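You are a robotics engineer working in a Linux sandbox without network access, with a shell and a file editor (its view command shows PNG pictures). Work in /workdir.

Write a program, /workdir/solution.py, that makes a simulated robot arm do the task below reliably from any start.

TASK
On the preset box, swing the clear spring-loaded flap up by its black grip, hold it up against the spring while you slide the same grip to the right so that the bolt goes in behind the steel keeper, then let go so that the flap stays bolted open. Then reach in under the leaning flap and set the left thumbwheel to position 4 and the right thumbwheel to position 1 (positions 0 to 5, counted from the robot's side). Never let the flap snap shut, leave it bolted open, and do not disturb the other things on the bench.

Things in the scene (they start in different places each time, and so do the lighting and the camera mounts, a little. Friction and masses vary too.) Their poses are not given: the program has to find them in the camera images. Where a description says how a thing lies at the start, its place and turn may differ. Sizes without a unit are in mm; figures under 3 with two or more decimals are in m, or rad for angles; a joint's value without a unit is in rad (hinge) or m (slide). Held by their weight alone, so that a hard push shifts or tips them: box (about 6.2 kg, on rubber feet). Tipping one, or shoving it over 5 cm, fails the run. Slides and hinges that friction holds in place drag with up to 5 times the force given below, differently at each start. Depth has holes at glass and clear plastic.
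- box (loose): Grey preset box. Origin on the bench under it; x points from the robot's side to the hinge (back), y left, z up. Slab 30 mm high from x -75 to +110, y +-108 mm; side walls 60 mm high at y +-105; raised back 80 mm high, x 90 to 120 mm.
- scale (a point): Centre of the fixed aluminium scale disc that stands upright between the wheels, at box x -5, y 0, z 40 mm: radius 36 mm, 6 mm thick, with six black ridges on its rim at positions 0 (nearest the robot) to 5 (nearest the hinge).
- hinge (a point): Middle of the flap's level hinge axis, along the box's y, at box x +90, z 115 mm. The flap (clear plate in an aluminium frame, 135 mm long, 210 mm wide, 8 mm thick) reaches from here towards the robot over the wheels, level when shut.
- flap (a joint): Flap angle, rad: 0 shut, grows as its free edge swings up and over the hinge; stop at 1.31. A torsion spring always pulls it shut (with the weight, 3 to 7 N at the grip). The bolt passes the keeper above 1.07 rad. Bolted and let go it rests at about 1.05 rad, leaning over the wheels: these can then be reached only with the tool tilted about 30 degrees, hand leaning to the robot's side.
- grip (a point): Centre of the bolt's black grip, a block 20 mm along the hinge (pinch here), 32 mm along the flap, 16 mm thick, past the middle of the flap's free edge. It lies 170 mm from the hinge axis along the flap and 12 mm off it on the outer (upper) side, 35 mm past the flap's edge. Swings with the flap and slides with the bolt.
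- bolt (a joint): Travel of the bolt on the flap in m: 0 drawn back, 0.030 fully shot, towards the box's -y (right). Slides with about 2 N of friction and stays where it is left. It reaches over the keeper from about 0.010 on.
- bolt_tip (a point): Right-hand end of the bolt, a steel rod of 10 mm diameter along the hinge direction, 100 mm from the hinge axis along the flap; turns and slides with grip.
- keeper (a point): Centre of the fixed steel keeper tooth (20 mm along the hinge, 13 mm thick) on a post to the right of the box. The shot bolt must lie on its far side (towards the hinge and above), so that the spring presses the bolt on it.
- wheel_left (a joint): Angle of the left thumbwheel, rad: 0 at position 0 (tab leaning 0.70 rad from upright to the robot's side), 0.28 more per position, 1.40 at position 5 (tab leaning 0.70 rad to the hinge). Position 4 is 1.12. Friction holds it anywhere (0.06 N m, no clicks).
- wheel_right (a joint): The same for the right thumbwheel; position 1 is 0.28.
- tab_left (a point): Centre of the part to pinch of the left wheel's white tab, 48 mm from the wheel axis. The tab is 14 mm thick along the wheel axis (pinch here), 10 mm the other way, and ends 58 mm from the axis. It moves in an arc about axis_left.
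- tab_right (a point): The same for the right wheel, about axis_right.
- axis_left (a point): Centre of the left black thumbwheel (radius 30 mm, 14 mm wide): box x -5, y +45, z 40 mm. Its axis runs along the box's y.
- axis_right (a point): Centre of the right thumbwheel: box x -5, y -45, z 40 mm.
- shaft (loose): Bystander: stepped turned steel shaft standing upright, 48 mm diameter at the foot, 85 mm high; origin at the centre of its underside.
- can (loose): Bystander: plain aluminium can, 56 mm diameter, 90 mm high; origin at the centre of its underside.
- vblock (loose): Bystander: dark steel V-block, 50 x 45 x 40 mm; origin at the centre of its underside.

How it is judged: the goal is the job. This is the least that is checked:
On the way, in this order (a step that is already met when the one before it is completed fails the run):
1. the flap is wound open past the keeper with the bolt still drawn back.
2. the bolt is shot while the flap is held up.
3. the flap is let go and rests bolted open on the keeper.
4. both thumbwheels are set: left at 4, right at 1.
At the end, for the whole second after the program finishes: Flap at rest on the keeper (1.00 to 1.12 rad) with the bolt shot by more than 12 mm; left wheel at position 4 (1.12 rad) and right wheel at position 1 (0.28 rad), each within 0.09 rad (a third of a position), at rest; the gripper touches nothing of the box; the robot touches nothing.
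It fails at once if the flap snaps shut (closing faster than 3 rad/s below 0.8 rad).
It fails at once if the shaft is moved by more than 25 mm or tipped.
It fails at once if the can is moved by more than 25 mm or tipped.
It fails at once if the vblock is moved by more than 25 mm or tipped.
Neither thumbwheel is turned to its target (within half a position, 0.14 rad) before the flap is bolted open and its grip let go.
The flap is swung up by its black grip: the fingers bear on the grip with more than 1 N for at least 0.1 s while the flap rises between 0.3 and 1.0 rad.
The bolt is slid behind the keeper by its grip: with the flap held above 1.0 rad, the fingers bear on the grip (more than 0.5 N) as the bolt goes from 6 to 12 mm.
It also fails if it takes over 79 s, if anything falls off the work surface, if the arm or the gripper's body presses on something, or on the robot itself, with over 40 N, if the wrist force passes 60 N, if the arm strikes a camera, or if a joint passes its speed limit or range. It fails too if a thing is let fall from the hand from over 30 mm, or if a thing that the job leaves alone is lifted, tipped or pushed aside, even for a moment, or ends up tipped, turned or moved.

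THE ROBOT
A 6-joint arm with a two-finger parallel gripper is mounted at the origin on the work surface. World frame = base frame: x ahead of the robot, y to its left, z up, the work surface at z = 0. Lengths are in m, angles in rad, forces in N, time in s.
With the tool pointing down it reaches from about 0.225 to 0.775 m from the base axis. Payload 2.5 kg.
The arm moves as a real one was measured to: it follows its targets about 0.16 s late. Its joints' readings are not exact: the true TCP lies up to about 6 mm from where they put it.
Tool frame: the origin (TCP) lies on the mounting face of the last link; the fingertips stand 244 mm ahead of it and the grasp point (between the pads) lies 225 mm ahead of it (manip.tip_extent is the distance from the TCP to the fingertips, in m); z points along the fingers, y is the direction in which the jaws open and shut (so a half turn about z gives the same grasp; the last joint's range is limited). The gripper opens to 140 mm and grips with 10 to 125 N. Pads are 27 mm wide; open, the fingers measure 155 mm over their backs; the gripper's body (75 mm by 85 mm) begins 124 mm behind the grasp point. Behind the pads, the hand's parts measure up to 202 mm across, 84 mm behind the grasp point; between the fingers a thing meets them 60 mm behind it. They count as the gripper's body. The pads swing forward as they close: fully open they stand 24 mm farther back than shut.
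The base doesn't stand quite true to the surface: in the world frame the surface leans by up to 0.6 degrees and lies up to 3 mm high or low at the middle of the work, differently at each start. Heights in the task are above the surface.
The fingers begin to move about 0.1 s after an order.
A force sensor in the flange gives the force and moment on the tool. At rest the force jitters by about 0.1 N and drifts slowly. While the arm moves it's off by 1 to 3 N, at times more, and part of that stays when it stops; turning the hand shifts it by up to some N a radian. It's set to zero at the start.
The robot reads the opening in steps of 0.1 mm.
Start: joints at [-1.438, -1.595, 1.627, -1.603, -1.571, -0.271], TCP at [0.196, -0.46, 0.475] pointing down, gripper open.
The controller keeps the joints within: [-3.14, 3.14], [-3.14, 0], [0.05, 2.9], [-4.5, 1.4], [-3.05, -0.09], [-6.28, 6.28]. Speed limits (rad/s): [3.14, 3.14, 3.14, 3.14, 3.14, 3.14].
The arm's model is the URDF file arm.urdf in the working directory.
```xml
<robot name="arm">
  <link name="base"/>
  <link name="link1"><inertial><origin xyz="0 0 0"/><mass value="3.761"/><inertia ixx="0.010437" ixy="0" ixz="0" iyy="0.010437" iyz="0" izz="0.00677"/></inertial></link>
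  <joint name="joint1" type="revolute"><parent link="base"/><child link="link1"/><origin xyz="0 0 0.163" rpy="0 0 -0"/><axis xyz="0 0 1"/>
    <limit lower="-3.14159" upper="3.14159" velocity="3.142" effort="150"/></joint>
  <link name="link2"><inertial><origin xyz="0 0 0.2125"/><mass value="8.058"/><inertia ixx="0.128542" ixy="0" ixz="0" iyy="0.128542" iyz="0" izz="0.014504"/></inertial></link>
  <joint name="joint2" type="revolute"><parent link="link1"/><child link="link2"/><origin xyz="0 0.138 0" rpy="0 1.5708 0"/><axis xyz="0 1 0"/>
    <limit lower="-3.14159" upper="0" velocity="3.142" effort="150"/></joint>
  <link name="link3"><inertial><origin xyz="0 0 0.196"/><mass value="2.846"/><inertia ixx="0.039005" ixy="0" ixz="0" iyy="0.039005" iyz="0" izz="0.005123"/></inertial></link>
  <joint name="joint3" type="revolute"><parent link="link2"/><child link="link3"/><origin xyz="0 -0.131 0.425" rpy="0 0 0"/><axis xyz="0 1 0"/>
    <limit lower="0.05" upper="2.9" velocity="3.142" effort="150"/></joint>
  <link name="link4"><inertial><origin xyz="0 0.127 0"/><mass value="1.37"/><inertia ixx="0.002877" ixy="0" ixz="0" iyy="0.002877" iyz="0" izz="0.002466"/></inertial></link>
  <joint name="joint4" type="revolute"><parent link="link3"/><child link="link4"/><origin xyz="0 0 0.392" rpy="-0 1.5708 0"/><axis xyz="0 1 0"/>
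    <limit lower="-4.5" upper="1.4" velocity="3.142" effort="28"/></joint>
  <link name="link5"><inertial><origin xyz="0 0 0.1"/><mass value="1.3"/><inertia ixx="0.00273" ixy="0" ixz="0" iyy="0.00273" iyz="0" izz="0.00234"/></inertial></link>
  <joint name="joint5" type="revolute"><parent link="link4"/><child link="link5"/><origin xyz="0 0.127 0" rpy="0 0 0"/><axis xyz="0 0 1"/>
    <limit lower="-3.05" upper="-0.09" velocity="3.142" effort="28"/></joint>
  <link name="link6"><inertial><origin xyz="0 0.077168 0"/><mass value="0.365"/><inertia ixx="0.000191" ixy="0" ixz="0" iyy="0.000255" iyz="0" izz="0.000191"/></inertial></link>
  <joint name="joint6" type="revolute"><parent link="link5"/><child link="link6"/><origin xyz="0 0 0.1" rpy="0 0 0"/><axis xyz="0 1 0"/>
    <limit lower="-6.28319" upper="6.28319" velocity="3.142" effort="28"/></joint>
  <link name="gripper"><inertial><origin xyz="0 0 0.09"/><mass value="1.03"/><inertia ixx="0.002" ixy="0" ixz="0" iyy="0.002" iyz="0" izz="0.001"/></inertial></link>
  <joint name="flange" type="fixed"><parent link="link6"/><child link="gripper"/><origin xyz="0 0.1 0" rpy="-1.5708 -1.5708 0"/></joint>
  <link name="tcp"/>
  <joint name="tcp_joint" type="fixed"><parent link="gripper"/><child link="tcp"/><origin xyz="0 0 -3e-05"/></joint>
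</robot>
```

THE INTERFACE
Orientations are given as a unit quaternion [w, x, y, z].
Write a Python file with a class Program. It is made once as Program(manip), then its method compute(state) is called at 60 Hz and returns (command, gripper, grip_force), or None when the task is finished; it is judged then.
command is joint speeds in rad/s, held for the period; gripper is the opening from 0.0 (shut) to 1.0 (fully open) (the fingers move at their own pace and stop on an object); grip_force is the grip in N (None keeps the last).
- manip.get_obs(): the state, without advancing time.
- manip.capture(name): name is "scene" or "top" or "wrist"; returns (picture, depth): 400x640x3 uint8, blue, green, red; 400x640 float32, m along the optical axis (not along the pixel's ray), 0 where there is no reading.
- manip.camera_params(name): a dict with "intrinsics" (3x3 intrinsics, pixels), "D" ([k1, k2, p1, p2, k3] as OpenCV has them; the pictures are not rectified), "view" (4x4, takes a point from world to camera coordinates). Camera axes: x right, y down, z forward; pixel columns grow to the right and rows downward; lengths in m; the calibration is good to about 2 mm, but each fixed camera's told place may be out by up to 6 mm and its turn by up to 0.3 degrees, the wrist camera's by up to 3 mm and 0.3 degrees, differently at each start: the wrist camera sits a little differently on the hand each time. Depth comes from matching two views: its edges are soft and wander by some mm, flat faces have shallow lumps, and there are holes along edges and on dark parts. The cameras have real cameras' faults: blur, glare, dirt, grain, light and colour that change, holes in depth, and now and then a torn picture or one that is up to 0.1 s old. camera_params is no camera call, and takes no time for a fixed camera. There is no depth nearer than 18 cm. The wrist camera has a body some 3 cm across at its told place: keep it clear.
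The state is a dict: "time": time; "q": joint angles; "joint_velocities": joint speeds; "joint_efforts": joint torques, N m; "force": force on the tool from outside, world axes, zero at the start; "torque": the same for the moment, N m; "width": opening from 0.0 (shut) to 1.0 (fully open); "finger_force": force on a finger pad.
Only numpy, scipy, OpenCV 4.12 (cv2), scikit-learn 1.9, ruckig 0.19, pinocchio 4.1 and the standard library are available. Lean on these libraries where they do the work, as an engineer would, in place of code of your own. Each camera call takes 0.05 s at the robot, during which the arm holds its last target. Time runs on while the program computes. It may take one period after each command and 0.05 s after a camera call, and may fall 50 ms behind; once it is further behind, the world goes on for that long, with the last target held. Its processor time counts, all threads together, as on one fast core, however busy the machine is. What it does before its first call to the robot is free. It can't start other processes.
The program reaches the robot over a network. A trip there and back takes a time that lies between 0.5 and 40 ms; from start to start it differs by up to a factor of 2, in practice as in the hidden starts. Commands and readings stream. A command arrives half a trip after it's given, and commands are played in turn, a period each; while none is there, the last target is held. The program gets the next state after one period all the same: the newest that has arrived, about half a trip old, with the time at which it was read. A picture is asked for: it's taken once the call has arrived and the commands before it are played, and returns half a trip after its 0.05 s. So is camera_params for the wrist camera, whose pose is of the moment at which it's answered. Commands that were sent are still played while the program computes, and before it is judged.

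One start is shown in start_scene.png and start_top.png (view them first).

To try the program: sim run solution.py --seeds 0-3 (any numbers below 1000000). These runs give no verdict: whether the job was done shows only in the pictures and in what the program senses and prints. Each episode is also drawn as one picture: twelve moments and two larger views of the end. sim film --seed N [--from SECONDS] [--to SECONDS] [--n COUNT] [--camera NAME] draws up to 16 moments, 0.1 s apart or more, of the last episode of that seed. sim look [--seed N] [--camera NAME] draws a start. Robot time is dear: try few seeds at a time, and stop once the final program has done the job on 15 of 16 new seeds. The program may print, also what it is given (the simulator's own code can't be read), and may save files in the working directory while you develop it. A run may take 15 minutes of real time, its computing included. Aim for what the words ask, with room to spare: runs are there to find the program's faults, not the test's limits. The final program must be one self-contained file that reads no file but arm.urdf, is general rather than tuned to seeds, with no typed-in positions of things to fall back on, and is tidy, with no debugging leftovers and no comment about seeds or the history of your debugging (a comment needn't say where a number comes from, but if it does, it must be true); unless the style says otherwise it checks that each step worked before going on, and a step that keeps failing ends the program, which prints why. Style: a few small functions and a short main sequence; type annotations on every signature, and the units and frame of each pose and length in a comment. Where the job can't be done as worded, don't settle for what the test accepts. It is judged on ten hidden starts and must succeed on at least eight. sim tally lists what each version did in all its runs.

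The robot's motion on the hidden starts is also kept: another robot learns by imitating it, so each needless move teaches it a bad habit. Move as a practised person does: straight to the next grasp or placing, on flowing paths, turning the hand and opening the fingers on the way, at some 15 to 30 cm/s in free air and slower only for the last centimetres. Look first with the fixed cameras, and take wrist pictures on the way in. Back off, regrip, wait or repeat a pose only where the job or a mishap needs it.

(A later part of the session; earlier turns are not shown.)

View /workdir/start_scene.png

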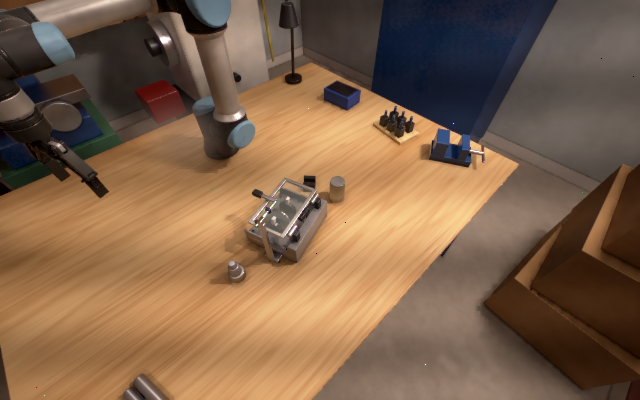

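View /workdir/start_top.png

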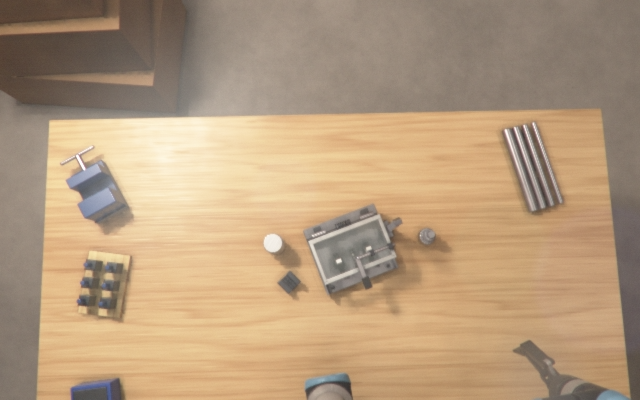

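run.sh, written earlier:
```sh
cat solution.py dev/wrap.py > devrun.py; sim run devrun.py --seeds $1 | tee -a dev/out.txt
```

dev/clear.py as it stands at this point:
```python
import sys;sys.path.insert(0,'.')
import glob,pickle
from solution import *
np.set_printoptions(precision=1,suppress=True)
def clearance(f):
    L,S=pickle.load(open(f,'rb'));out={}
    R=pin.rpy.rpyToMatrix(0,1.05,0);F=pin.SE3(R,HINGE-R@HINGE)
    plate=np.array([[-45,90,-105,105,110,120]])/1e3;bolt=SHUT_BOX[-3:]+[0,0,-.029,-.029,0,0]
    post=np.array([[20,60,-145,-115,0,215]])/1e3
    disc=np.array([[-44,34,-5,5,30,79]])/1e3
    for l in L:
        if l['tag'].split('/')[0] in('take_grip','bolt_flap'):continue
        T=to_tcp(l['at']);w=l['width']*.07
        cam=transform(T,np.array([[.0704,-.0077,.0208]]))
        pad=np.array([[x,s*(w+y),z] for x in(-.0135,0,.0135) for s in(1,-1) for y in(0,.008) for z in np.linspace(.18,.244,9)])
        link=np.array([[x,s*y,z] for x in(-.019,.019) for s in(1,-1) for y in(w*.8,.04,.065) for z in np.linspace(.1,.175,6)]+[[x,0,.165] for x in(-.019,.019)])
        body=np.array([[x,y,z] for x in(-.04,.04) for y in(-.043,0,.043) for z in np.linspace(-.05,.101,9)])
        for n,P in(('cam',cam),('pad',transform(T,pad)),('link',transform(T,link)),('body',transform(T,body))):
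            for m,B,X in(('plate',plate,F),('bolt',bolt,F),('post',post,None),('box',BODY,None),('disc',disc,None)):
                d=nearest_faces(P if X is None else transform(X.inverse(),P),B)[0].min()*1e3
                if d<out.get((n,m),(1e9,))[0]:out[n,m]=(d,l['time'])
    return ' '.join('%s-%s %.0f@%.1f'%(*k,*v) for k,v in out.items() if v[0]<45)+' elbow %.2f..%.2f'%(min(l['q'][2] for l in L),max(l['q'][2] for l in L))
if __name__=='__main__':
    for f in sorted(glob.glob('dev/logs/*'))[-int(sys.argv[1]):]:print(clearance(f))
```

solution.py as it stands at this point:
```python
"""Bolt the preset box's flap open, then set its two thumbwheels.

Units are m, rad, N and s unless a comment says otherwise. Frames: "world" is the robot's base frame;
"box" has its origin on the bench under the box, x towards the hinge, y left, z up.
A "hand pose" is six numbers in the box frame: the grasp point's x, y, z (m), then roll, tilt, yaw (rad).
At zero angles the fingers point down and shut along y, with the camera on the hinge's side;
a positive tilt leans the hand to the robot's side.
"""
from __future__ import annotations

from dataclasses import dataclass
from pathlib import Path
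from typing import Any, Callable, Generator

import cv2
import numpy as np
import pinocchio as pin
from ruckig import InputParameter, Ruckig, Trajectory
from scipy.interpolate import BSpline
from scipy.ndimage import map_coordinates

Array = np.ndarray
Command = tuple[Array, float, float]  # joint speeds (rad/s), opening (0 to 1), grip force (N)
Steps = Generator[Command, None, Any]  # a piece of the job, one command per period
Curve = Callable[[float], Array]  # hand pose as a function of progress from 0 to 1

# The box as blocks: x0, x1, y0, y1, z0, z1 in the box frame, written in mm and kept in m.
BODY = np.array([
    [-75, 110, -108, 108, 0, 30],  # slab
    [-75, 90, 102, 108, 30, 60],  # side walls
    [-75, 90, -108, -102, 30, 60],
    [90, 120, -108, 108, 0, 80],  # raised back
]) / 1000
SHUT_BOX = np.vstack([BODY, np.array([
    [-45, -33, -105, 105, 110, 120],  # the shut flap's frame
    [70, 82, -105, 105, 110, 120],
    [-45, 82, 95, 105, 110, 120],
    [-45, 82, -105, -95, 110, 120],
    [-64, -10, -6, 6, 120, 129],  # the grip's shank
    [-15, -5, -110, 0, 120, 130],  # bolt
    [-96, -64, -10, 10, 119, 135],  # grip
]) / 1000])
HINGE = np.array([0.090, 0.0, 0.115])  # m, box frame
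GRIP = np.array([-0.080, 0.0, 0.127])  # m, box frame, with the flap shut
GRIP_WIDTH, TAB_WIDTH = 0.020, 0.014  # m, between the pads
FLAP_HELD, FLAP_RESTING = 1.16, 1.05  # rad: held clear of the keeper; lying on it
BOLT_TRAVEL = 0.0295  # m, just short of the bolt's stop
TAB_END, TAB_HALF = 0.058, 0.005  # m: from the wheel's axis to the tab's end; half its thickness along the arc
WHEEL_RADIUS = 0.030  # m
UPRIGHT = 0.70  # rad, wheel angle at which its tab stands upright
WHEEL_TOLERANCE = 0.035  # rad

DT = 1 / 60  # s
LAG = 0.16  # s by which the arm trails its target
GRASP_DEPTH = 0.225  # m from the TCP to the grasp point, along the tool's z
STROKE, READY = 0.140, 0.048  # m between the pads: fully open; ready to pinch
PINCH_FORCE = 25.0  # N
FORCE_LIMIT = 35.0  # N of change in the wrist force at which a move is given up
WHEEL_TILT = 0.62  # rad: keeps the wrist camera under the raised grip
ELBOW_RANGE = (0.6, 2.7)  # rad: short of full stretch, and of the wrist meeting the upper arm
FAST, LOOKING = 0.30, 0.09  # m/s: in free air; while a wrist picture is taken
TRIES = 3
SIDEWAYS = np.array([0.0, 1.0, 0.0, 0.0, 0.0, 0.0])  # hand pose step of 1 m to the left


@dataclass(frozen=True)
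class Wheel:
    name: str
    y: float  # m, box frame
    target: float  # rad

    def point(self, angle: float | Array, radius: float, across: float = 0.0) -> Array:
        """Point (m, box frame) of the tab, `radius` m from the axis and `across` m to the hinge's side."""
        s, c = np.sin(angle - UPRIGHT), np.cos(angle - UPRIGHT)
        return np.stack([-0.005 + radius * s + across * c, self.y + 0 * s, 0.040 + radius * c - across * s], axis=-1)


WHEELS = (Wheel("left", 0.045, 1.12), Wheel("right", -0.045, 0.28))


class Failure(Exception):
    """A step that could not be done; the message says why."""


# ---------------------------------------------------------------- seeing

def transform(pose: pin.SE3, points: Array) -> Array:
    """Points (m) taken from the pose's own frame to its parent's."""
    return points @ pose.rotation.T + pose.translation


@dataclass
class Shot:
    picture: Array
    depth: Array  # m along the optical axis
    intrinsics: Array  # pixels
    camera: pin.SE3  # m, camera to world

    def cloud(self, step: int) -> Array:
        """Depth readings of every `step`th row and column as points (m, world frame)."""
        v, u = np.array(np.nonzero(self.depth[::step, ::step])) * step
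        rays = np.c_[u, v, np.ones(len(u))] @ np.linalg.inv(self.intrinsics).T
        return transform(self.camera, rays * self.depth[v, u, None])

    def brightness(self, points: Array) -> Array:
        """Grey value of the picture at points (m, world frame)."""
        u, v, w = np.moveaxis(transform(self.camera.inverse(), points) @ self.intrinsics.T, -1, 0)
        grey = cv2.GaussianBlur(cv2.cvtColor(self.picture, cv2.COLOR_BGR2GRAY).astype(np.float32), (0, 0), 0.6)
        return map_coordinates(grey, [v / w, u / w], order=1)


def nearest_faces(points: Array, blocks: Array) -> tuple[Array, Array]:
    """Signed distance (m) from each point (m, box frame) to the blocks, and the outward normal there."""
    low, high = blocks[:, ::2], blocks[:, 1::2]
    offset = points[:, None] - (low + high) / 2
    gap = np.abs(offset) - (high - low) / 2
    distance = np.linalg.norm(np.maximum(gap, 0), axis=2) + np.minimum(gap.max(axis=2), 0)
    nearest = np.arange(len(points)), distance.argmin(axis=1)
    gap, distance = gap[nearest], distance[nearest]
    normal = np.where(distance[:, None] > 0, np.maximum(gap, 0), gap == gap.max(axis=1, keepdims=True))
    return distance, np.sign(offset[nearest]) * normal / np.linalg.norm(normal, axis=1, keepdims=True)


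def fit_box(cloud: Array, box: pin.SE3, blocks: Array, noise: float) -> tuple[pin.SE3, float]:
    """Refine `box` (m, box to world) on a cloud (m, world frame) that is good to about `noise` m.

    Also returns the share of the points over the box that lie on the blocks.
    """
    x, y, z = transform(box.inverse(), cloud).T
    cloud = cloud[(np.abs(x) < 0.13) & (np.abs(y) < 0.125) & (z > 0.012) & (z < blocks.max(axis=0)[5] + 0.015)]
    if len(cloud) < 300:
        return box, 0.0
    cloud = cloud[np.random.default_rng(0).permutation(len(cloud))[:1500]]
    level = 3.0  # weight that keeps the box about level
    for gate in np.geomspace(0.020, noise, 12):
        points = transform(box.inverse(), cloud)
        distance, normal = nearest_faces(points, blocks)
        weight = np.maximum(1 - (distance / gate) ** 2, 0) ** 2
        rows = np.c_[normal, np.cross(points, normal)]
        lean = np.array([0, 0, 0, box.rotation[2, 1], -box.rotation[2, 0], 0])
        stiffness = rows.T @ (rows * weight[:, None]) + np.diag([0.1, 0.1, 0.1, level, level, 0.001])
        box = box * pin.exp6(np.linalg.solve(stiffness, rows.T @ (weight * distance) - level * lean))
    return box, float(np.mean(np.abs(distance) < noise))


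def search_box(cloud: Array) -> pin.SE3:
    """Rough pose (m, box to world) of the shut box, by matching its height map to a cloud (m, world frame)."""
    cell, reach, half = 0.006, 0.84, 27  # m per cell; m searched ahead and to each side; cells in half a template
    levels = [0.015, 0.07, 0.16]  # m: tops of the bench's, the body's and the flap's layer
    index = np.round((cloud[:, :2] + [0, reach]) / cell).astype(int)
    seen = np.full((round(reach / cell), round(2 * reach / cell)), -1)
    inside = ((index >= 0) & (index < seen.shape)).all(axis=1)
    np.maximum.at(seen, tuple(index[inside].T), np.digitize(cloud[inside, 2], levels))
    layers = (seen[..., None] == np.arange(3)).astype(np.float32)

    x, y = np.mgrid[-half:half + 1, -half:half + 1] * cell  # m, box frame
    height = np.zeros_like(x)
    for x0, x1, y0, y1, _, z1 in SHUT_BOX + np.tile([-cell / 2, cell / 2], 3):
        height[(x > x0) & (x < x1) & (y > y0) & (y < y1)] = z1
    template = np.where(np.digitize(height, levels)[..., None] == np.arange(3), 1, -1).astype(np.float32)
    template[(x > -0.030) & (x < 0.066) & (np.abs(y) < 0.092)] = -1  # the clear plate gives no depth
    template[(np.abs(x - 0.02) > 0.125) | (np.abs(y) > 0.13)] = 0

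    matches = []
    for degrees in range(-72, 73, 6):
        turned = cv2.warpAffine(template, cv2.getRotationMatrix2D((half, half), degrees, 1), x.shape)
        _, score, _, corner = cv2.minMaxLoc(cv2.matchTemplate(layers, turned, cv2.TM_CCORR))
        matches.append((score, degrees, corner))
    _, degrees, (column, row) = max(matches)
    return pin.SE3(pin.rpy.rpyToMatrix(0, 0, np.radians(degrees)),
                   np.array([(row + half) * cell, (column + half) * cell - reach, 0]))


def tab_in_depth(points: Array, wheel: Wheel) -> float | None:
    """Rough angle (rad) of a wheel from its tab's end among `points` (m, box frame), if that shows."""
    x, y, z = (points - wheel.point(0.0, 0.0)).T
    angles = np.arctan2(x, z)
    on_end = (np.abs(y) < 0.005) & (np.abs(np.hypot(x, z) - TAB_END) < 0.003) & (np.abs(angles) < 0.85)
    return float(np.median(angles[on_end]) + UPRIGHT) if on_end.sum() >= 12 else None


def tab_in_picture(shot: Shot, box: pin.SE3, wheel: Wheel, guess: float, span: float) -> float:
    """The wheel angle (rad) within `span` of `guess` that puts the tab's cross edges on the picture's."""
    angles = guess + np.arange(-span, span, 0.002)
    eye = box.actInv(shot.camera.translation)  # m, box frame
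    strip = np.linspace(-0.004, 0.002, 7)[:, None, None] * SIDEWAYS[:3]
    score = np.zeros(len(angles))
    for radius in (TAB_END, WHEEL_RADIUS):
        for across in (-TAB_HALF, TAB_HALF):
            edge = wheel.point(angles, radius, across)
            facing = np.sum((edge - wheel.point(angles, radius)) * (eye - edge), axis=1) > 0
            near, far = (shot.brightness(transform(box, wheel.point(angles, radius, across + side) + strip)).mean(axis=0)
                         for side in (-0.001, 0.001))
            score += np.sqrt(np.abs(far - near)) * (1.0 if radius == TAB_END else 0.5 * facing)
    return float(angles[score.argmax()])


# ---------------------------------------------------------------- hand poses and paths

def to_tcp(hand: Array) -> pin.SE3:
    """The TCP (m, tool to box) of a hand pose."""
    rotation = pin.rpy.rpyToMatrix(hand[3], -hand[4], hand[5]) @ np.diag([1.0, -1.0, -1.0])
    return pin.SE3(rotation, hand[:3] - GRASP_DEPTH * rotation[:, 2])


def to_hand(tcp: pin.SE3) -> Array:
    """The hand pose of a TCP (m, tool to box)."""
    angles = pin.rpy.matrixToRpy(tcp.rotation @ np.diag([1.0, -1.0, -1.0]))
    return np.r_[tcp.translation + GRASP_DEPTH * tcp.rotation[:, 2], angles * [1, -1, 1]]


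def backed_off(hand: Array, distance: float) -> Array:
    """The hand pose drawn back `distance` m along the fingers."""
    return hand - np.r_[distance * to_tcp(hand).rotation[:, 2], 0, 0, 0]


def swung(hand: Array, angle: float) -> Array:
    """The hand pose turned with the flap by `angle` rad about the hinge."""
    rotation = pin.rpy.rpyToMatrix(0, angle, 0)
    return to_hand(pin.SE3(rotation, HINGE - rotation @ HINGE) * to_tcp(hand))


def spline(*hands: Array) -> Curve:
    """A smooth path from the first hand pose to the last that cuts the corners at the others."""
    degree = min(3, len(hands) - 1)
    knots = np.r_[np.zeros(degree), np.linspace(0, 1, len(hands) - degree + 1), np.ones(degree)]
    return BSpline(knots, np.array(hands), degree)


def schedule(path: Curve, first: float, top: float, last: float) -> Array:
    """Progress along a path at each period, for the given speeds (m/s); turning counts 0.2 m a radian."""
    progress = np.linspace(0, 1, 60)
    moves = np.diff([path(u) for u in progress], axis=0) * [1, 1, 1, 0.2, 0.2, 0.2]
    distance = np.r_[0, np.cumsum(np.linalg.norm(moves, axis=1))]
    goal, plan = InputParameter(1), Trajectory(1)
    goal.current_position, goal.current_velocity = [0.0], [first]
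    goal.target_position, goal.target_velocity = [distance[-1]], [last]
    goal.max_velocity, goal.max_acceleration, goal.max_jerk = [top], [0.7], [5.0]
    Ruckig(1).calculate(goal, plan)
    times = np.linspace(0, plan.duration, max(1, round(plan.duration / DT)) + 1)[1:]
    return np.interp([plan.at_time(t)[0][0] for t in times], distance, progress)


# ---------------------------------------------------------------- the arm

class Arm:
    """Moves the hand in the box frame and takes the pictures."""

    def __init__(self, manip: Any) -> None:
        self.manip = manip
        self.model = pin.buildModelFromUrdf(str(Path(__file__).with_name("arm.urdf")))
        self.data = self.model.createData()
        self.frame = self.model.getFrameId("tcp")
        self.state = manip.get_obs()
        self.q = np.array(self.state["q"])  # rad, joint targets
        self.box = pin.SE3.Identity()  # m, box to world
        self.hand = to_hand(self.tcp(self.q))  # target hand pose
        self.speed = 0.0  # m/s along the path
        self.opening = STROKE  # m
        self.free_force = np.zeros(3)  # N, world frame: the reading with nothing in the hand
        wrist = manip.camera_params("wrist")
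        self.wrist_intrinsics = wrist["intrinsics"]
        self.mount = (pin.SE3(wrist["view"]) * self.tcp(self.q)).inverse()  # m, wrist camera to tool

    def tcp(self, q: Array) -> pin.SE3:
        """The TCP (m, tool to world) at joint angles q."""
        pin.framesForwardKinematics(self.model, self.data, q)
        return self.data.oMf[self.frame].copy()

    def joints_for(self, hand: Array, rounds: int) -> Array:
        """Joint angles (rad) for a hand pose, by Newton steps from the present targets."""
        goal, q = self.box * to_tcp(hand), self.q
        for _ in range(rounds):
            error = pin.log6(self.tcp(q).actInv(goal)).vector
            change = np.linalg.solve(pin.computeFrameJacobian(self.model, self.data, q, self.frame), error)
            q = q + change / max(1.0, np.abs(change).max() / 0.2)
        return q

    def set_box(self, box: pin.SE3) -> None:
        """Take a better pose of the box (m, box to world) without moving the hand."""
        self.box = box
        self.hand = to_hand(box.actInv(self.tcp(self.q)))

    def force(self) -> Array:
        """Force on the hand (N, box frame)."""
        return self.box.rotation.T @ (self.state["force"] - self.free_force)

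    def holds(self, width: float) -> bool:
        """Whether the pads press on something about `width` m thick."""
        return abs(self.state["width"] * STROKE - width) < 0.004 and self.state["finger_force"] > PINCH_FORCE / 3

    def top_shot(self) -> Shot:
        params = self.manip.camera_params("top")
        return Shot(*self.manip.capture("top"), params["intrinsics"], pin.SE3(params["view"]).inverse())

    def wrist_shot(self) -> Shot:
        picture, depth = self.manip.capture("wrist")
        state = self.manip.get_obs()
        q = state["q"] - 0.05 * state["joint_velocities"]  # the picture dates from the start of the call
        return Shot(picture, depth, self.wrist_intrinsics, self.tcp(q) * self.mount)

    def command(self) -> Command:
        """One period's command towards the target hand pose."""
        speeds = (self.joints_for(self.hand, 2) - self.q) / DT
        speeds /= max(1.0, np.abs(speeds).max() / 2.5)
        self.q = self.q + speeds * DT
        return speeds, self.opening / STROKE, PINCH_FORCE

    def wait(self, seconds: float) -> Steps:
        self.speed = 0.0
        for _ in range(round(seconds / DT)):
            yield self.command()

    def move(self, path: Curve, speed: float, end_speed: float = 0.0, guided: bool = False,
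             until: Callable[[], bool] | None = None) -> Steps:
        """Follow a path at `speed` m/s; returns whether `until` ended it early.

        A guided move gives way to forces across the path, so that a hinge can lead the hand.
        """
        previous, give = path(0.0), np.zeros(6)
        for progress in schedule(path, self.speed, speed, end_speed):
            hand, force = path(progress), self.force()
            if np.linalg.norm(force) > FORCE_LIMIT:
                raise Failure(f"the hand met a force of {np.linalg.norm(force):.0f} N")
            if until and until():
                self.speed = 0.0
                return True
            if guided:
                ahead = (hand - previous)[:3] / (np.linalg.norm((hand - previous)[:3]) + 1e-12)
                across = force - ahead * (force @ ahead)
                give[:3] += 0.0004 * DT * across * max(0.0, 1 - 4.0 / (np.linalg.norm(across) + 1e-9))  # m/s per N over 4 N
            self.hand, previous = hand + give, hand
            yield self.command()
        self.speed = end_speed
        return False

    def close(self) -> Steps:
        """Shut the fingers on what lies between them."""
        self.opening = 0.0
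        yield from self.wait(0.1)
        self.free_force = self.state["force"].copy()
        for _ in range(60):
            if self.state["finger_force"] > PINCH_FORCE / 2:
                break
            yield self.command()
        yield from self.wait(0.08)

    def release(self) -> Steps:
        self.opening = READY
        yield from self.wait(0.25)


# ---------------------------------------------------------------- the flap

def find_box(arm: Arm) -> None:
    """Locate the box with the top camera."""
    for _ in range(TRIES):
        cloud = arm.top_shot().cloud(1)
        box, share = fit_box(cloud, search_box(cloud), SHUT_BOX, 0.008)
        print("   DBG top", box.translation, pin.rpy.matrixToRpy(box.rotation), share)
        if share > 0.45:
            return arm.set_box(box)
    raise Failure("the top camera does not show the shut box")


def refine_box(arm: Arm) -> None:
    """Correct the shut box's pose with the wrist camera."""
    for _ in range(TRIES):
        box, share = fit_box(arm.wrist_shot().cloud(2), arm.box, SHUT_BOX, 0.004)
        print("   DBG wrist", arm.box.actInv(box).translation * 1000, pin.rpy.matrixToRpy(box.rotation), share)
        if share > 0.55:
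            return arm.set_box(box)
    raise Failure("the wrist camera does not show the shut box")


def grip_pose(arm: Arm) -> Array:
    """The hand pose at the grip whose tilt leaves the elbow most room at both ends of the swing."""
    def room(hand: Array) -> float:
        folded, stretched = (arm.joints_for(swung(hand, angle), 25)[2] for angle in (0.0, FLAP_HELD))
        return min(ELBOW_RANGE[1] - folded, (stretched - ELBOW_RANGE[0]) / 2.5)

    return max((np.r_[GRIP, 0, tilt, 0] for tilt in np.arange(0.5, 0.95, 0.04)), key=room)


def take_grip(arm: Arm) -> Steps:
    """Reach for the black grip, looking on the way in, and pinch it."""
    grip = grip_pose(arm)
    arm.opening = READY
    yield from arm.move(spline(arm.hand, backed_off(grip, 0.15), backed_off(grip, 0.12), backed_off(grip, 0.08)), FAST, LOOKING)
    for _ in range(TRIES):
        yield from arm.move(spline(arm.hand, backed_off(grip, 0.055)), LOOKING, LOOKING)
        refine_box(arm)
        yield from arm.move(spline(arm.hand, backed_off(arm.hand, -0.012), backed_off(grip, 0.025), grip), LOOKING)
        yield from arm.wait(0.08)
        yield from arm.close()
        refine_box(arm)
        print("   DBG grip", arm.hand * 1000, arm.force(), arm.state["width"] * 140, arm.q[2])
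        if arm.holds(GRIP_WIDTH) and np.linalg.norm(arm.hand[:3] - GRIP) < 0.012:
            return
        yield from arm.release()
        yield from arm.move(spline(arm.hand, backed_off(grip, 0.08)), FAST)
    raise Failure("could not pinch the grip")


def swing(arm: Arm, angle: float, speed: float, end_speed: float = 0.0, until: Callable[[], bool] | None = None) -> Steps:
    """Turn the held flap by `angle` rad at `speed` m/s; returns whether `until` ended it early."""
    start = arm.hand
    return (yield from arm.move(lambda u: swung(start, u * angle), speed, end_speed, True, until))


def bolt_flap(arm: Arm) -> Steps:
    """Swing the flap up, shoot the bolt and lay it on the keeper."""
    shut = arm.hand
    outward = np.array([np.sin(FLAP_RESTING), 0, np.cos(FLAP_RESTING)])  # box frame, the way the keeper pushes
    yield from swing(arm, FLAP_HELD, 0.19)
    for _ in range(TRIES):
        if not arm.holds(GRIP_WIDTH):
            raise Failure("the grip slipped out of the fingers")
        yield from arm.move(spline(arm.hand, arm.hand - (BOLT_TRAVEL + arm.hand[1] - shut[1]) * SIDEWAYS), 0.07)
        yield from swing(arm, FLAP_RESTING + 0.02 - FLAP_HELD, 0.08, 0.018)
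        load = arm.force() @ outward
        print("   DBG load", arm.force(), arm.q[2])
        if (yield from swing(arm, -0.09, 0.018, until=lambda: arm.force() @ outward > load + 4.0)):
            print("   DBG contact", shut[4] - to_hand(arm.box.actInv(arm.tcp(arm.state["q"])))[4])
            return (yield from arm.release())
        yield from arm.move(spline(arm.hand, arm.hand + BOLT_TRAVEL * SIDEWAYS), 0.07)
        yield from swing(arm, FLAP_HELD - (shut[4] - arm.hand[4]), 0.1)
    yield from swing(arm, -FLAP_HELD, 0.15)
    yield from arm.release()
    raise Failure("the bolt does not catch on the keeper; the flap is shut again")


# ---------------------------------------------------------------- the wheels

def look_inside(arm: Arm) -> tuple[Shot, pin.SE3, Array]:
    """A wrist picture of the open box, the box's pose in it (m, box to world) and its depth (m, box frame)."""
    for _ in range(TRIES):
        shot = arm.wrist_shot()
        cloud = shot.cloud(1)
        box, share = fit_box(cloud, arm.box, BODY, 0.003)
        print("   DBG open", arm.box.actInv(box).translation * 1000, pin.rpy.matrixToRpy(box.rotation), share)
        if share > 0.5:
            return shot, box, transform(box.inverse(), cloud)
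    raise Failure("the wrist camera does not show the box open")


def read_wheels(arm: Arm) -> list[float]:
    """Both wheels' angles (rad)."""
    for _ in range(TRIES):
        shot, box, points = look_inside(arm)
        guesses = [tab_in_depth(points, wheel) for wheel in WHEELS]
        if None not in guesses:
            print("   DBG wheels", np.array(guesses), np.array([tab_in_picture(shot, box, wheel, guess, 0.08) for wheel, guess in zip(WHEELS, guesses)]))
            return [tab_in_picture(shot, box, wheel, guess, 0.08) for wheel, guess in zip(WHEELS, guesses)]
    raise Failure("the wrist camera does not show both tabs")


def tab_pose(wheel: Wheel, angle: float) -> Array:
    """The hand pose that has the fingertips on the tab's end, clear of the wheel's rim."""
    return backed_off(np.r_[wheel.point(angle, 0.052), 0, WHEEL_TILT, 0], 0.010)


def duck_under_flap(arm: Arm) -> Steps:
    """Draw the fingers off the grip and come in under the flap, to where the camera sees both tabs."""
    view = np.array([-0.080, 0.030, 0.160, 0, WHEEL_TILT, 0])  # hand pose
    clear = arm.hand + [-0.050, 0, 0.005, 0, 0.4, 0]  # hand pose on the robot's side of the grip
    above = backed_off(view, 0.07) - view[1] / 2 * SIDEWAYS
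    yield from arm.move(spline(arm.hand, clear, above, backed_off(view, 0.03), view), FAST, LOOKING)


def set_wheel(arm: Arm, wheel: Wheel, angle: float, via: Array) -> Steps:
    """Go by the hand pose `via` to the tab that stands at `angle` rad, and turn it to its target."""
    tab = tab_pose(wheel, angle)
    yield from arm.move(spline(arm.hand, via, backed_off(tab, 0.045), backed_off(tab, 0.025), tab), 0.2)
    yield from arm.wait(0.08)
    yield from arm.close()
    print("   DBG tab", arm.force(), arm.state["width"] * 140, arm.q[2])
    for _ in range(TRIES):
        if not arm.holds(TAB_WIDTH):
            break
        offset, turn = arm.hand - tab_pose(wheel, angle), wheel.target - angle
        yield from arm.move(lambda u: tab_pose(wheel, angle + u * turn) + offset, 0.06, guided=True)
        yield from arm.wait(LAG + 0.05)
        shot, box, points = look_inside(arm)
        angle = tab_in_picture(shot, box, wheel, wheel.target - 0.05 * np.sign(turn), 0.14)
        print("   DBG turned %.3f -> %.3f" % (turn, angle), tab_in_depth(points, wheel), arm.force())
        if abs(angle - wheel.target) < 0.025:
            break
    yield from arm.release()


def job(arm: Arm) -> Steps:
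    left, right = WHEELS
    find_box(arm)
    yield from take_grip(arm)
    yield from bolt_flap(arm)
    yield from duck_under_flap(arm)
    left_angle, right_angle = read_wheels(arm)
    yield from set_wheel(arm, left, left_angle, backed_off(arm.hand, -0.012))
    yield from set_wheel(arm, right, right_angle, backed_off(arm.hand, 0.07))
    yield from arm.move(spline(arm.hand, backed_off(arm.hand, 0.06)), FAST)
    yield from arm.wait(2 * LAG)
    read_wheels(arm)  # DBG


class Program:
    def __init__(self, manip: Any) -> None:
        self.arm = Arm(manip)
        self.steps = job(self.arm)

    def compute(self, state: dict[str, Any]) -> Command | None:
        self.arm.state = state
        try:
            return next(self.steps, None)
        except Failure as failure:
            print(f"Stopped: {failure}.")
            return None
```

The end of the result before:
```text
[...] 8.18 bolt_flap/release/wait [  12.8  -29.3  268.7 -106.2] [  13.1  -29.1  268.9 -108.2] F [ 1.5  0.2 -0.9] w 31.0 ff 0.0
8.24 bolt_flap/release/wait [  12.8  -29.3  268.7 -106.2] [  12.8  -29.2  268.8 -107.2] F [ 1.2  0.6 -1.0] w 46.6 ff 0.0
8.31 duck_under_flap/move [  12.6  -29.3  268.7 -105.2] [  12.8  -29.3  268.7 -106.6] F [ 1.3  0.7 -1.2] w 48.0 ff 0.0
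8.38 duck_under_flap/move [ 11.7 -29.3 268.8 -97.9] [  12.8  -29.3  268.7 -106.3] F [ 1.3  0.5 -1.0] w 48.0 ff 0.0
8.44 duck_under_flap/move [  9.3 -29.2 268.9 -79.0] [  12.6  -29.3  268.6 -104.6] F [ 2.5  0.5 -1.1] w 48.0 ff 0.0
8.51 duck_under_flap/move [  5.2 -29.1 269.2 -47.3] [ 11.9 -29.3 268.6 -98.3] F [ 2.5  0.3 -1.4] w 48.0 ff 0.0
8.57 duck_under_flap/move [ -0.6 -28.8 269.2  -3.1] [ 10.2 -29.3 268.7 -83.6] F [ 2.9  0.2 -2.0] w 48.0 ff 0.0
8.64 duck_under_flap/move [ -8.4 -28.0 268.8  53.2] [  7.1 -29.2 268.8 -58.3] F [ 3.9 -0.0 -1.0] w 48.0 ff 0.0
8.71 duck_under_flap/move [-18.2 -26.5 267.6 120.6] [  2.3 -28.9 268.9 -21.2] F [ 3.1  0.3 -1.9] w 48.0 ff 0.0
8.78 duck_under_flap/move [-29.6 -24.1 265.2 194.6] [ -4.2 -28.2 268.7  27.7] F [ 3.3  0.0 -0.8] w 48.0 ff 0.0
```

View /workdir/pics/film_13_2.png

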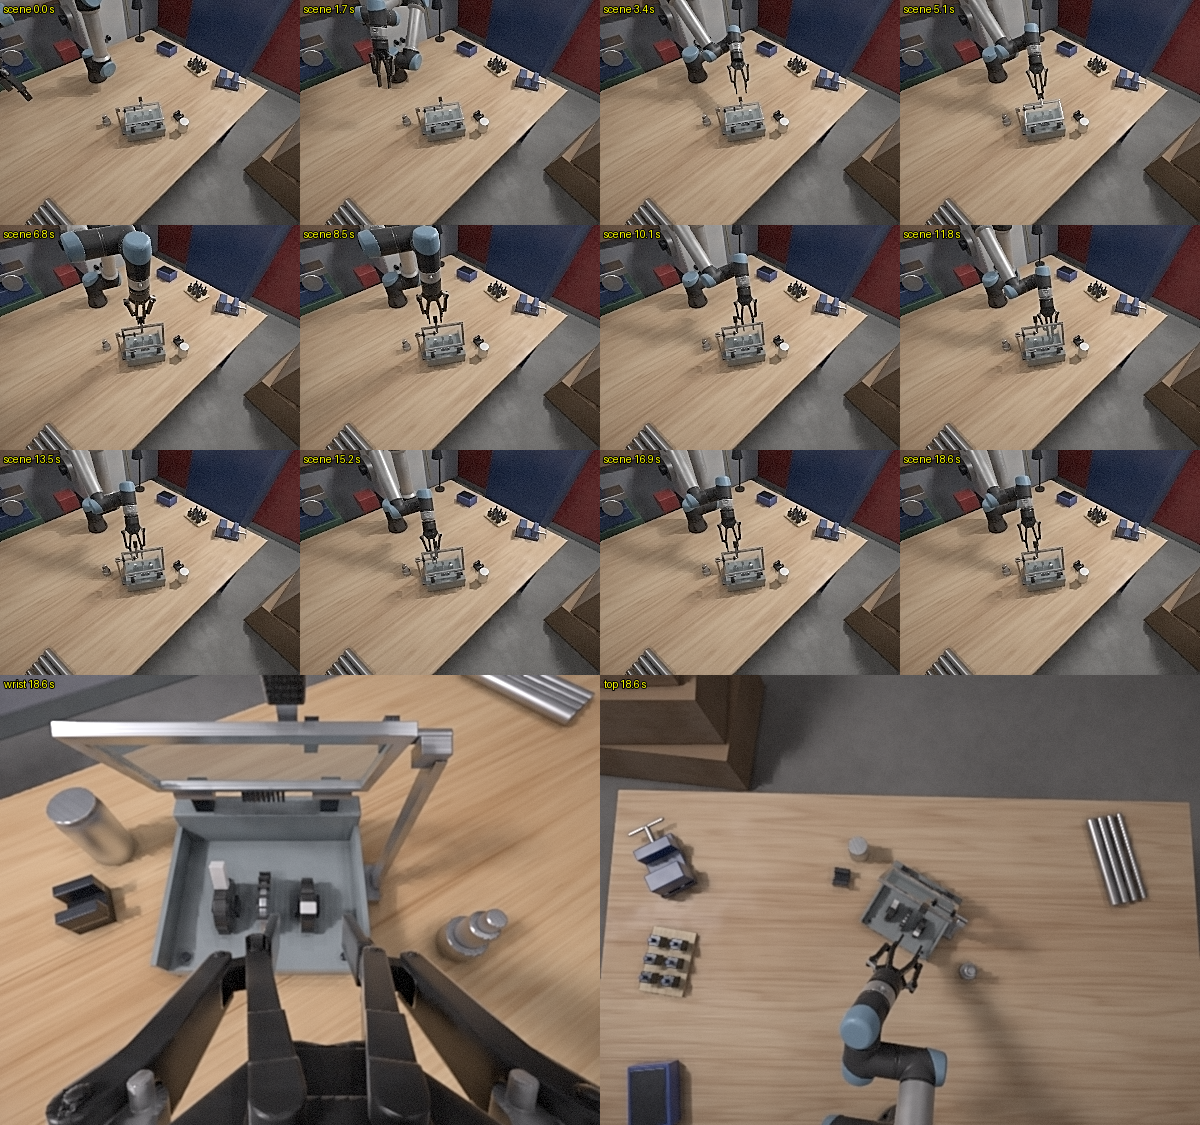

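```bash
cd /workdir; cat > dev/swing.py <<'E'
import sys;sys.path.insert(0,'.')
from solution import *
import solution
class M:
    def get_obs(s): return {'q':np.array([-1.438,-1.595,1.627,-1.603,-1.571,-.271])}
    def camera_params(s,n): return {'intrinsics':np.eye(3),'view':np.eye(4)}
a=Arm(M());q0=a.q.copy()
def sim(tilt,speed):
    g=np.r_[GRIP,0,tilt,0];a.q=q0;a.q=a.joints_for(g,30);y=a.q.copy();e0=y[2];dev=[];vm=0
    p=lambda u:swung(g,u*1.16);U=schedule(p,0,speed,0)
    for u in U:
        q=a.joints_for(p(u),3);vm=max(vm,np.abs(q-a.q).max()*60);a.q=q;y+=(q-y)*(1-np.exp(-DT/.09));h=to_hand(a.box.actInv(a.tcp(y)))
        dev.append([np.hypot(*(h[:3]-HINGE)[[0,2]])-np.hypot(.17,.012),h[1]])
    return '%.2f: e %.2f-%.2f dev %.1f v%.1f |'%(tilt,e0,a.q[2],np.linalg.norm(dev,axis=1).max()*1e3,vm)
for b in [(.51,0,0),(.52,-.02,-.24),(.52,0,-.55),(.52,0,.55),(.55,.1,0),(.58,0,-.53),(.6,0,0),(.6,.1,.5),(.6,-.1,-.5),(.6,.1,-.5)]:
    a.box=pin.SE3(pin.rpy.rpyToMatrix(0,0,b[2]),np.array([b[0],b[1],0]))
    print(b,*[sim(t,.19) for t in (.55,.62,.7,.78,.86)])
E
python dev/swing.py
```

```text
(0.51, 0, 0) 0.55: e 2.56-0.69 dev 0.7 v1.5 | 0.62: e 2.62-0.79 dev 0.7 v1.4 | 0.70: e 2.70-0.90 dev 0.7 v1.4 | 0.78: e 2.77-1.00 dev 0.7 v1.3 | 0.86: e 2.85-1.10 dev 0.7 v1.3 |
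(0.52, -0.02, -0.24) 0.55: e 2.53-0.63 dev 1.1 v1.5 | 0.62: e 2.59-0.74 dev 1.3 v1.5 | 0.70: e 2.67-0.86 dev 1.5 v1.5 | 0.78: e 2.74-0.97 dev 1.7 v1.6 | 0.86: e 2.81-1.07 dev 2.1 v1.8 |
(0.52, 0, -0.55) 0.55: e 2.42-0.76 dev 1.3 v1.3 | 0.62: e 2.46-0.85 dev 1.5 v1.4 | 0.70: e 2.52-0.94 dev 1.7 v1.5 | 0.78: e 2.56-1.03 dev 1.9 v1.6 | 0.86: e 2.61-1.12 dev 2.2 v1.8 |
(0.52, 0, 0.55) 0.55: e 2.37-0.80 dev 0.4 v1.3 | 0.62: e 2.41-0.89 dev 0.4 v1.2 | 0.70: e 2.46-0.97 dev 0.4 v1.2 | 0.78: e 2.50-1.06 dev 0.4 v1.1 | 0.86: e 2.53-1.14 dev 0.5 v1.1 |
(0.55, 0.1, 0) 0.55: e 2.46-0.27 dev 1.3 v2.0 | 0.62: e 2.52-0.48 dev 1.5 v1.8 | 0.70: e 2.59-0.64 dev 1.7 v1.6 | 0.78: e 2.66-0.79 dev 2.0 v1.7 | 0.86: e 2.73-0.91 dev 2.3 v1.9 |
(0.58, 0, -0.53) 0.55: e 2.30-0.26 dev 1.4 v1.9 | 0.62: e 2.35-0.46 dev 1.6 v1.7 | 0.70: e 2.40-0.62 dev 1.8 v1.5 | 0.78: e 2.45-0.76 dev 2.0 v1.6 | 0.86: e 2.49-0.88 dev 2.2 v1.7 |
(0.6, 0, 0) 0.55: e 2.38--0.19 dev 4.8 v22.7 | 0.62: e 2.45--0.18 dev 2.4 v13.2 | 0.70: e 2.52-0.25 dev 1.7 v2.2 | 0.78: e 2.59-0.52 dev 1.9 v1.8 | 0.86: e 2.66-0.70 dev 2.2 v1.8 |
(0.6, 0.1, 0.5) 0.55: e 2.30-0.16 dev 8.4 v12.0 | 0.62: e 2.36-0.02 dev 3.0 v14.1 | 0.70: e 2.43-0.29 dev 1.2 v2.0 | 0.78: e 2.49-0.53 dev 1.3 v1.8 | 0.86: e 2.55-0.70 dev 1.5 v1.6 |
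(0.6, -0.1, -0.5) 0.55: e 2.31-0.03 dev 3.6 v12.0 | 0.62: e 2.37--0.14 dev 2.0 v12.0 | 0.70: e 2.43-0.23 dev 1.9 v2.1 | 0.78: e 2.49-0.50 dev 2.1 v1.8 | 0.86: e 2.54-0.68 dev 2.4 v1.9 |
(0.6, 0.1, -0.5) 0.55: e 2.17-0.00 dev 1.8 v12.0 | 0.62: e 2.21-0.30 dev 1.5 v1.9 | 0.70: e 2.25-0.51 dev 1.6 v1.6 | 0.78: e 2.29-0.66 dev 1.8 v1.5 | 0.86: e 2.33-0.78 dev 2.0 v1.5 |
```

```bash
cd /workdir; python - <<'E'
import re
s=open('solution.py').read()
s=''.join(l for l in s.splitlines(True) if 'DBG' not in l)
def rep(a,b):
    global s
    assert s.count(a)==1,a
    s=s.replace(a,b)
rep("from pathlib import Path\n","")
rep('str(Path(__file__).with_name("arm.urdf"))','"arm.urdf"')
rep("0.140, 0.048","0.140, 0.044")
rep("WHEEL_TOLERANCE = 0.035  # rad","NEAR_ENOUGH, ACCEPTED = 0.03, 0.05  # rad of wheel error: to let go of the tab; at the last look")
rep("FAST, LOOKING = 0.30, 0.09  # m/s: in free air; while a wrist picture is taken","FAST, LOOKING = 0.30, 0.09  # m/s: in free air; while a wrist picture is taken\nYIELDING, DEAD_BAND = 0.0004, 5.0  # a guided move gives way by so many m/s for each N beyond so many N")
rep("give[:3] += 0.0004 * DT * across * max(0.0, 1 - 4.0 / (np.linalg.norm(across) + 1e-9))  # m/s per N over 4 N","give[:3] += YIELDING * DT * across * (1 - DEAD_BAND / max(DEAD_BAND, np.linalg.norm(across)))")
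rep("previous, give = path(0.0), np.zeros(6)","previous, give = path(0.0), np.zeros(6)  # a hand pose; the hand pose step given way so far")
rep('''        self.opening = 0.0
        yield from self.wait(0.1)
''','''        yield from self.wait(LAG / 2)
        self.opening = 0.0
        yield from self.wait(0.1)  # the fingers' delay: they touch nothing yet
''')
rep('"""Shut the fingers on what lies between them."""','"""Shut the fingers as the hand comes to rest."""')
rep("        yield from self.wait(0.25)","        yield from self.wait(0.22)")
i=s.index("def grip_pose(");j=s.index("# ---------------------------------------------------------------- the wheels")
s=s[:i]+'''def grip_pose(arm: Arm) -> Array:
    """The least tilted hand pose at the grip that leaves the elbow room at both ends of the swing."""
    def room(hand: Array) -> float:
        folded, stretched = (arm.joints_for(swung(hand, angle), 25)[2] for angle in (0.0, FLAP_HELD))
        return min(0.08, ELBOW_RANGE[1] - folded, (stretched - ELBOW_RANGE[0]) / 2.5)

    return max((np.r_[GRIP, 0, tilt, 0] for tilt in np.arange(0.54, 0.95, 0.04)), key=room)


def take_grip(arm: Arm) -> Steps:
    """Reach for the black grip, looking on the way in, and pinch it."""
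    grip = grip_pose(arm)
    arm.opening = READY
    yield from arm.move(spline(arm.hand, *(backed_off(grip, gap) for gap in (0.15, 0.12, 0.08))), FAST, LOOKING)
    for _ in range(TRIES):
        yield from arm.move(spline(arm.hand, backed_off(grip, 0.055)), LOOKING, LOOKING)
        refine_box(arm)
        yield from arm.move(spline(arm.hand, backed_off(arm.hand, -0.012), backed_off(grip, 0.025), grip), LOOKING)
        yield from arm.close()
        refine_box(arm)  # seen from rest, this fixes the hinge for the swing
        if arm.holds(GRIP_WIDTH) and np.linalg.norm(arm.hand[:3] - GRIP) < 0.012:
            return
        yield from arm.release()
        yield from arm.move(spline(arm.hand, backed_off(grip, 0.08)), FAST)
    raise Failure("could not pinch the grip")


def swing(arm: Arm, angle: float, speed: float, end_speed: float = 0.0,
          until: Callable[[], bool] | None = None) -> Steps:
    """Turn hand and flap together by `angle` rad at `speed` m/s; returns whether `until` ended it early."""
    if not arm.holds(GRIP_WIDTH):
        raise Failure("the grip slipped out of the fingers")
    start = arm.hand
    return (yield from arm.move(lambda u: swung(start, u * angle), speed, end_speed, guided=True, until=until))


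def lay_on_keeper(arm: Arm) -> Steps:
    """Lower the flap from its held angle; returns whether the keeper took its load."""
    outward = np.array([np.sin(FLAP_RESTING), 0, np.cos(FLAP_RESTING)])  # box frame, the way the keeper pushes
    yield from swing(arm, FLAP_RESTING + 0.02 - FLAP_HELD, 0.08, 0.018)
    threshold = arm.force() @ outward + 4.0  # N
    return (yield from swing(arm, -0.09, 0.018, until=lambda: arm.force() @ outward > threshold))


def bolt_flap(arm: Arm) -> Steps:
    """Swing the flap up, shoot the bolt, and let go once it lies on the keeper."""
    shut_tilt = arm.hand[4]  # rad
    yield from swing(arm, 0.3, 0.125, 0.125)  # gently at first: the folded arm's lag bends its path most
    for _ in range(TRIES):
        yield from swing(arm, FLAP_HELD - (shut_tilt - arm.hand[4]), 0.22)
        yield from arm.move(spline(arm.hand, arm.hand - BOLT_TRAVEL * SIDEWAYS), 0.07)
        if (yield from lay_on_keeper(arm)):
            yield from arm.release()
            return
        yield from arm.move(spline(arm.hand, arm.hand + BOLT_TRAVEL * SIDEWAYS), 0.07)
    yield from swing(arm, arm.hand[4] - shut_tilt, 0.125)
    yield from arm.wait(LAG)
    yield from arm.release()
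    raise Failure("the bolt does not catch on the keeper; the flap is lowered again")


'''+s[j:]
i=s.index("def set_wheel(");j=s.index("class Program")
s=s[:i]+'''def turn_tab(arm: Arm, wheel: Wheel, angle: float, turn: float) -> Steps:
    """Carry the pinched tab from `angle` on by `turn` (rad); returns the wheel's angle (rad) as seen then."""
    offset = arm.hand - tab_pose(wheel, angle)  # hand pose step
    yield from arm.move(lambda u: tab_pose(wheel, angle + u * turn) + offset, 0.06, guided=True)
    yield from arm.wait(LAG + 0.05)
    shot, box, points = look_inside(arm)
    guess = tab_in_depth(points, wheel)
    if guess is None:  # the fingers can shade the tab's depth
        return tab_in_picture(shot, box, wheel, wheel.target, 0.12)
    return tab_in_picture(shot, box, wheel, guess, 0.08)


def set_wheel(arm: Arm, wheel: Wheel, angle: float) -> Steps:
    """Go over to the tab that stands at `angle` rad, pinch it, turn it to its target and let go."""
    tab = tab_pose(wheel, angle)
    among_wheels = arm.hand[2] < 0.11
    lead_out = backed_off(arm.hand, 0.07 if among_wheels else -0.012)
    yield from arm.move(spline(arm.hand, lead_out, backed_off(tab, 0.045), backed_off(tab, 0.025), tab), 0.2)
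    yield from arm.close()
    # The tab pivots in the pads and the fingers flex, so the hand must go further than the wheel (rad).
    turn = 1.1 * (wheel.target - angle) - (0.05 if wheel.target < angle else 0.0)
    for _ in range(TRIES):
        if abs(wheel.target - angle) < NEAR_ENOUGH or not arm.holds(TAB_WIDTH):
            break
        angle = yield from turn_tab(arm, wheel, angle, turn)
        turn = wheel.target - angle
    yield from arm.release()


def set_wheels(arm: Arm) -> Steps:
    """Set both wheels, draw back and look; a wheel that is still off is set again."""
    angles = read_wheels(arm)
    for _ in range(TRIES):
        for wheel, angle in zip(WHEELS, angles):
            if abs(wheel.target - angle) > ACCEPTED:
                yield from set_wheel(arm, wheel, angle)
        yield from arm.move(spline(arm.hand, backed_off(arm.hand, 0.06)), FAST)
        yield from arm.wait(LAG)
        angles = read_wheels(arm)
        seen = ", ".join(f"{wheel.name} wheel at {angle:.3f} rad" for wheel, angle in zip(WHEELS, angles))
        if all(abs(wheel.target - angle) <= ACCEPTED for wheel, angle in zip(WHEELS, angles)):
            print(f"Done: flap bolted open, {seen}.")
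            return
    raise Failure(f"the wheels will not stay set: {seen}")


# ---------------------------------------------------------------- the job

def job(arm: Arm) -> Steps:
    find_box(arm)
    yield from take_grip(arm)
    yield from bolt_flap(arm)
    yield from duck_under_flap(arm)
    yield from set_wheels(arm)


'''+s[j:]
rep("            return arm.set_box(box)\n    raise Failure(\"the top","            arm.set_box(box)\n            return\n    raise Failure(\"the top")
rep("            return arm.set_box(box)\n    raise Failure(\"the wrist","            arm.set_box(box)\n            return\n    raise Failure(\"the wrist")
open('solution.py','w').write(s)
w=open('dev/wrap.py').read()
w+='''
_fb=fit_box
def fit_box(c,b,bl,n):
    r,sh=_fb(c,b,bl,n);print('  fit',len(bl),b.actInv(r).translation*1e3 if n<.005 else (r.translation,pin.rpy.matrixToRpy(r.rotation)[2].round(3)),round(sh,2));return r,sh
_tp=tab_in_picture
def tab_in_picture(shot,box,w,g,sp):
    r=_tp(shot,box,w,g,sp);print('     tab',w.name,'%.3f -> %.3f'%(g,r));return r
_lk=lay_on_keeper
def lay_on_keeper(a):
    r=yield from _lk(a);at=to_hand(a.box.actInv(a.tcp(a.state['q'])));d=at[:3]-HINGE
    print('  keeper',r,'%.3f'%(np.arctan2(d[2],-d[0])-.0705),'tilt %.2f'%at[4]);return r
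'''
open('dev/wrap.py','w').write(w)
c=open('dev/clear.py').read()
c=c.replace("    return ' '.join","    fm=max(L[240:],key=lambda l:np.linalg.norm(l['f']));print('Fmax',fm['f'],fm['tag'],fm['time'])\n    return ' '.join")
open('dev/clear.py','w').write(c)
E
sh dev/run.sh 2,4,5,6 || true; python dev/clear.py 4
```

```text
seed 2: ran (17.96 s, 0.21 s of it while the program computed)
  peaks (forces smoothed over 0.04 s; joint_speed as a share of its limit): {'wrist_N': 17.82, 'joint_speed': 0.49}
  printed:
      fit 11 (array([ 0.585, -0.003,  0.003]), np.float64(-0.568)) 0.74
      fit 11 [-6.354 -7.386 -8.492] 0.86
      fit 11 [-0.517  0.47   0.153] 0.85
      keeper True 1.047 tilt -0.19
      fit 4 [-1.352  0.173 -1.075] 0.85
         tab left 0.564 -> 0.584
         tab right 0.811 -> 0.833
      fit 4 [-1.335  0.655  0.131] 0.9
         tab left 1.107 -> 1.115
      fit 4 [-2.214  1.295 -1.201] 0.86
         tab right 0.341 -> 0.335
      fit 4 [-2.208  1.043 -1.14 ] 0.87
         tab right 0.287 -> 0.285
      fit 4 [-2.13   0.907 -1.357] 0.86
         tab left 1.073 -> 1.111
         tab right 0.266 -> 0.264
    Done: flap bolted open, left wheel at 1.111 rad, right wheel at 0.264 rad.
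    LOG /workdir/dev/logs/1799218516738577696.pkl
seed 4: ran (17.68 s, 0.19 s of it while the program computed)
  peaks (forces smoothed over 0.04 s; joint_speed as a share of its limit): {'wrist_N': 15.5, 'joint_speed': 0.56}
  printed:
      fit 11 (array([ 0.535, -0.002, -0.002]), np.float64(-0.326)) 0.73
      fit 11 [ 2.992  3.433 -1.588] 0.81
      fit 11 [0.134 0.572 1.269] 0.86
      keeper True 1.027 tilt -0.34
      fit 4 [-0.926 -0.148 -2.088] 0.87
         tab left 0.749 -> 0.783
         tab right 0.658 -> 0.688
      fit 4 [-0.916 -1.081  0.074] 0.93
         tab left 1.121 -> 1.125
      fit 4 [-1.904  0.986 -1.181] 0.87
         tab right 0.328 -> 0.322
      fit 4 [-1.778  0.884 -1.182] 0.87
         tab right 0.298 -> 0.250
      fit 4 [-1.597  1.223 -1.669] 0.86
         tab left 1.069 -> 1.117
         tab right 0.242 -> 0.254
    Done: flap bolted open, left wheel at 1.117 rad, right wheel at 0.254 rad.
    LOG /workdir/dev/logs/1799218518239336700.pkl
seed 5: ran (18.4 s, 0.19 s of it while the program computed)
  peaks (forces smoothed over 0.04 s; joint_speed as a share of its limit): {'wrist_N': 12.34, 'joint_speed': 0.53}
  printed:
      fit 11 (array([ 0.523,  0.121, -0.001]), np.float64(0.208)) 0.69
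      fit 11 [-2.397 -1.594 -2.752] 0.85
      fit 11 [-0.773  0.624  0.588] 0.87
      keeper True 1.037 tilt -0.35
      fit 4 [-0.384  0.15  -2.549] 0.87
         tab left 0.416 -> 0.434
         tab right 0.986 -> 1.016
      fit 4 [-1.652 -1.016 -0.134] 0.91
         tab left 1.163 -> 1.135
      fit 4 [-1.549 -0.567 -0.143] 0.87
         tab right 0.342 -> 0.320
      fit 4 [-1.53  -0.553 -0.108] 0.87
         tab right 0.300 -> 0.294
      fit 4 [-1.043  0.092 -0.122] 0.86
         tab left 1.080 -> 1.130
         tab right 0.257 -> 0.271
    Done: flap bolted open, left wheel at 1.130 rad, right wheel at 0.271 rad.
    LOG /workdir/dev/logs/1799218518212948471.pkl
seed 6: ran (18.12 s, 0.25 s of it while the program computed)
  peaks (forces smoothed over 0.04 s; joint_speed as a share of its limit): {'wrist_N': 16.69, 'joint_speed': 0.54}
  printed:
      fit 11 (array([ 0.583, -0.054,  0.004]), np.float64(-0.334)) 0.7
      fit 11 [-3.833  7.089 -4.263] 0.83
      fit 11 [-0.095 -0.294  0.976] 0.85
      keeper True 1.061 tilt -0.21
      fit 4 [-1.089 -0.091 -1.367] 0.86
         tab left 0.298 -> 0.290
         tab right 1.125 -> 1.187
      fit 4 [-0.367 -0.864  0.132] 0.91
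         tab left 1.081 -> 1.117
      fit 4 [-1.518  0.122 -0.722] 0.88
         tab right 0.335 -> 0.319
      fit 4 [-1.394  0.112 -0.629] 0.88
         tab right 0.292 -> 0.282
      fit 4 [-1.548  0.617 -0.86 ] 0.85
         tab left 1.039 -> 1.083
         tab right 0.272 -> 0.270
    Done: flap bolted open, left wheel at 1.083 rad, right wheel at 0.270 rad.
    LOG /workdir/dev/logs/1799218519341862998.pkl
seed 2 drawn, picture: /workdir/pics/film_17_2.png
seed 4 drawn, picture: /workdir/pics/film_17_4.png
seed 5 drawn, picture: /workdir/pics/film_17_5.png
seed 6 drawn, picture: /workdir/pics/film_17_6.png
4 run
Fmax [-18.5  -3.    0.1] bolt_flap/swing/move 4.9583
pad-plate 14@8.5 pad-bolt 10@8.3 pad-post 40@13.6 pad-box 29@12.2 pad-disc 9@15.7 link-bolt 33@8.8 link-post 38@13.7 elbow 0.92..2.51
Fmax [-10.3  -1.    7.3] set_wheels/set_wheel/turn_tab/move 11.3417
pad-plate 12@8.7 pad-bolt 10@8.5 pad-post 40@13.8 pad-box 28@16.2 pad-disc 9@13.6 link-bolt 28@9.0 link-post 29@14.2 link-disc 45@12.5 elbow 0.80..2.66
Fmax [-14.9  -3.8   1.8] bolt_flap/swing/move 4.8
pad-plate 14@8.5 pad-bolt 10@8.3 pad-post 41@13.5 pad-box 29@15.4 pad-disc 9@12.4 link-bolt 29@8.9 elbow 0.79..2.60
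Fmax [-16.2  -1.5   8.5] set_wheels/set_wheel/turn_tab/move 10.7583
pad-plate 14@8.1 pad-bolt 10@8.5 pad-post 40@13.4 pad-box 29@15.9 pad-disc 9@13.2 link-bolt 33@8.4 link-post 21@13.6 link-disc 45@13.6 body-plate 45@11.9 elbow 0.80..2.66
```

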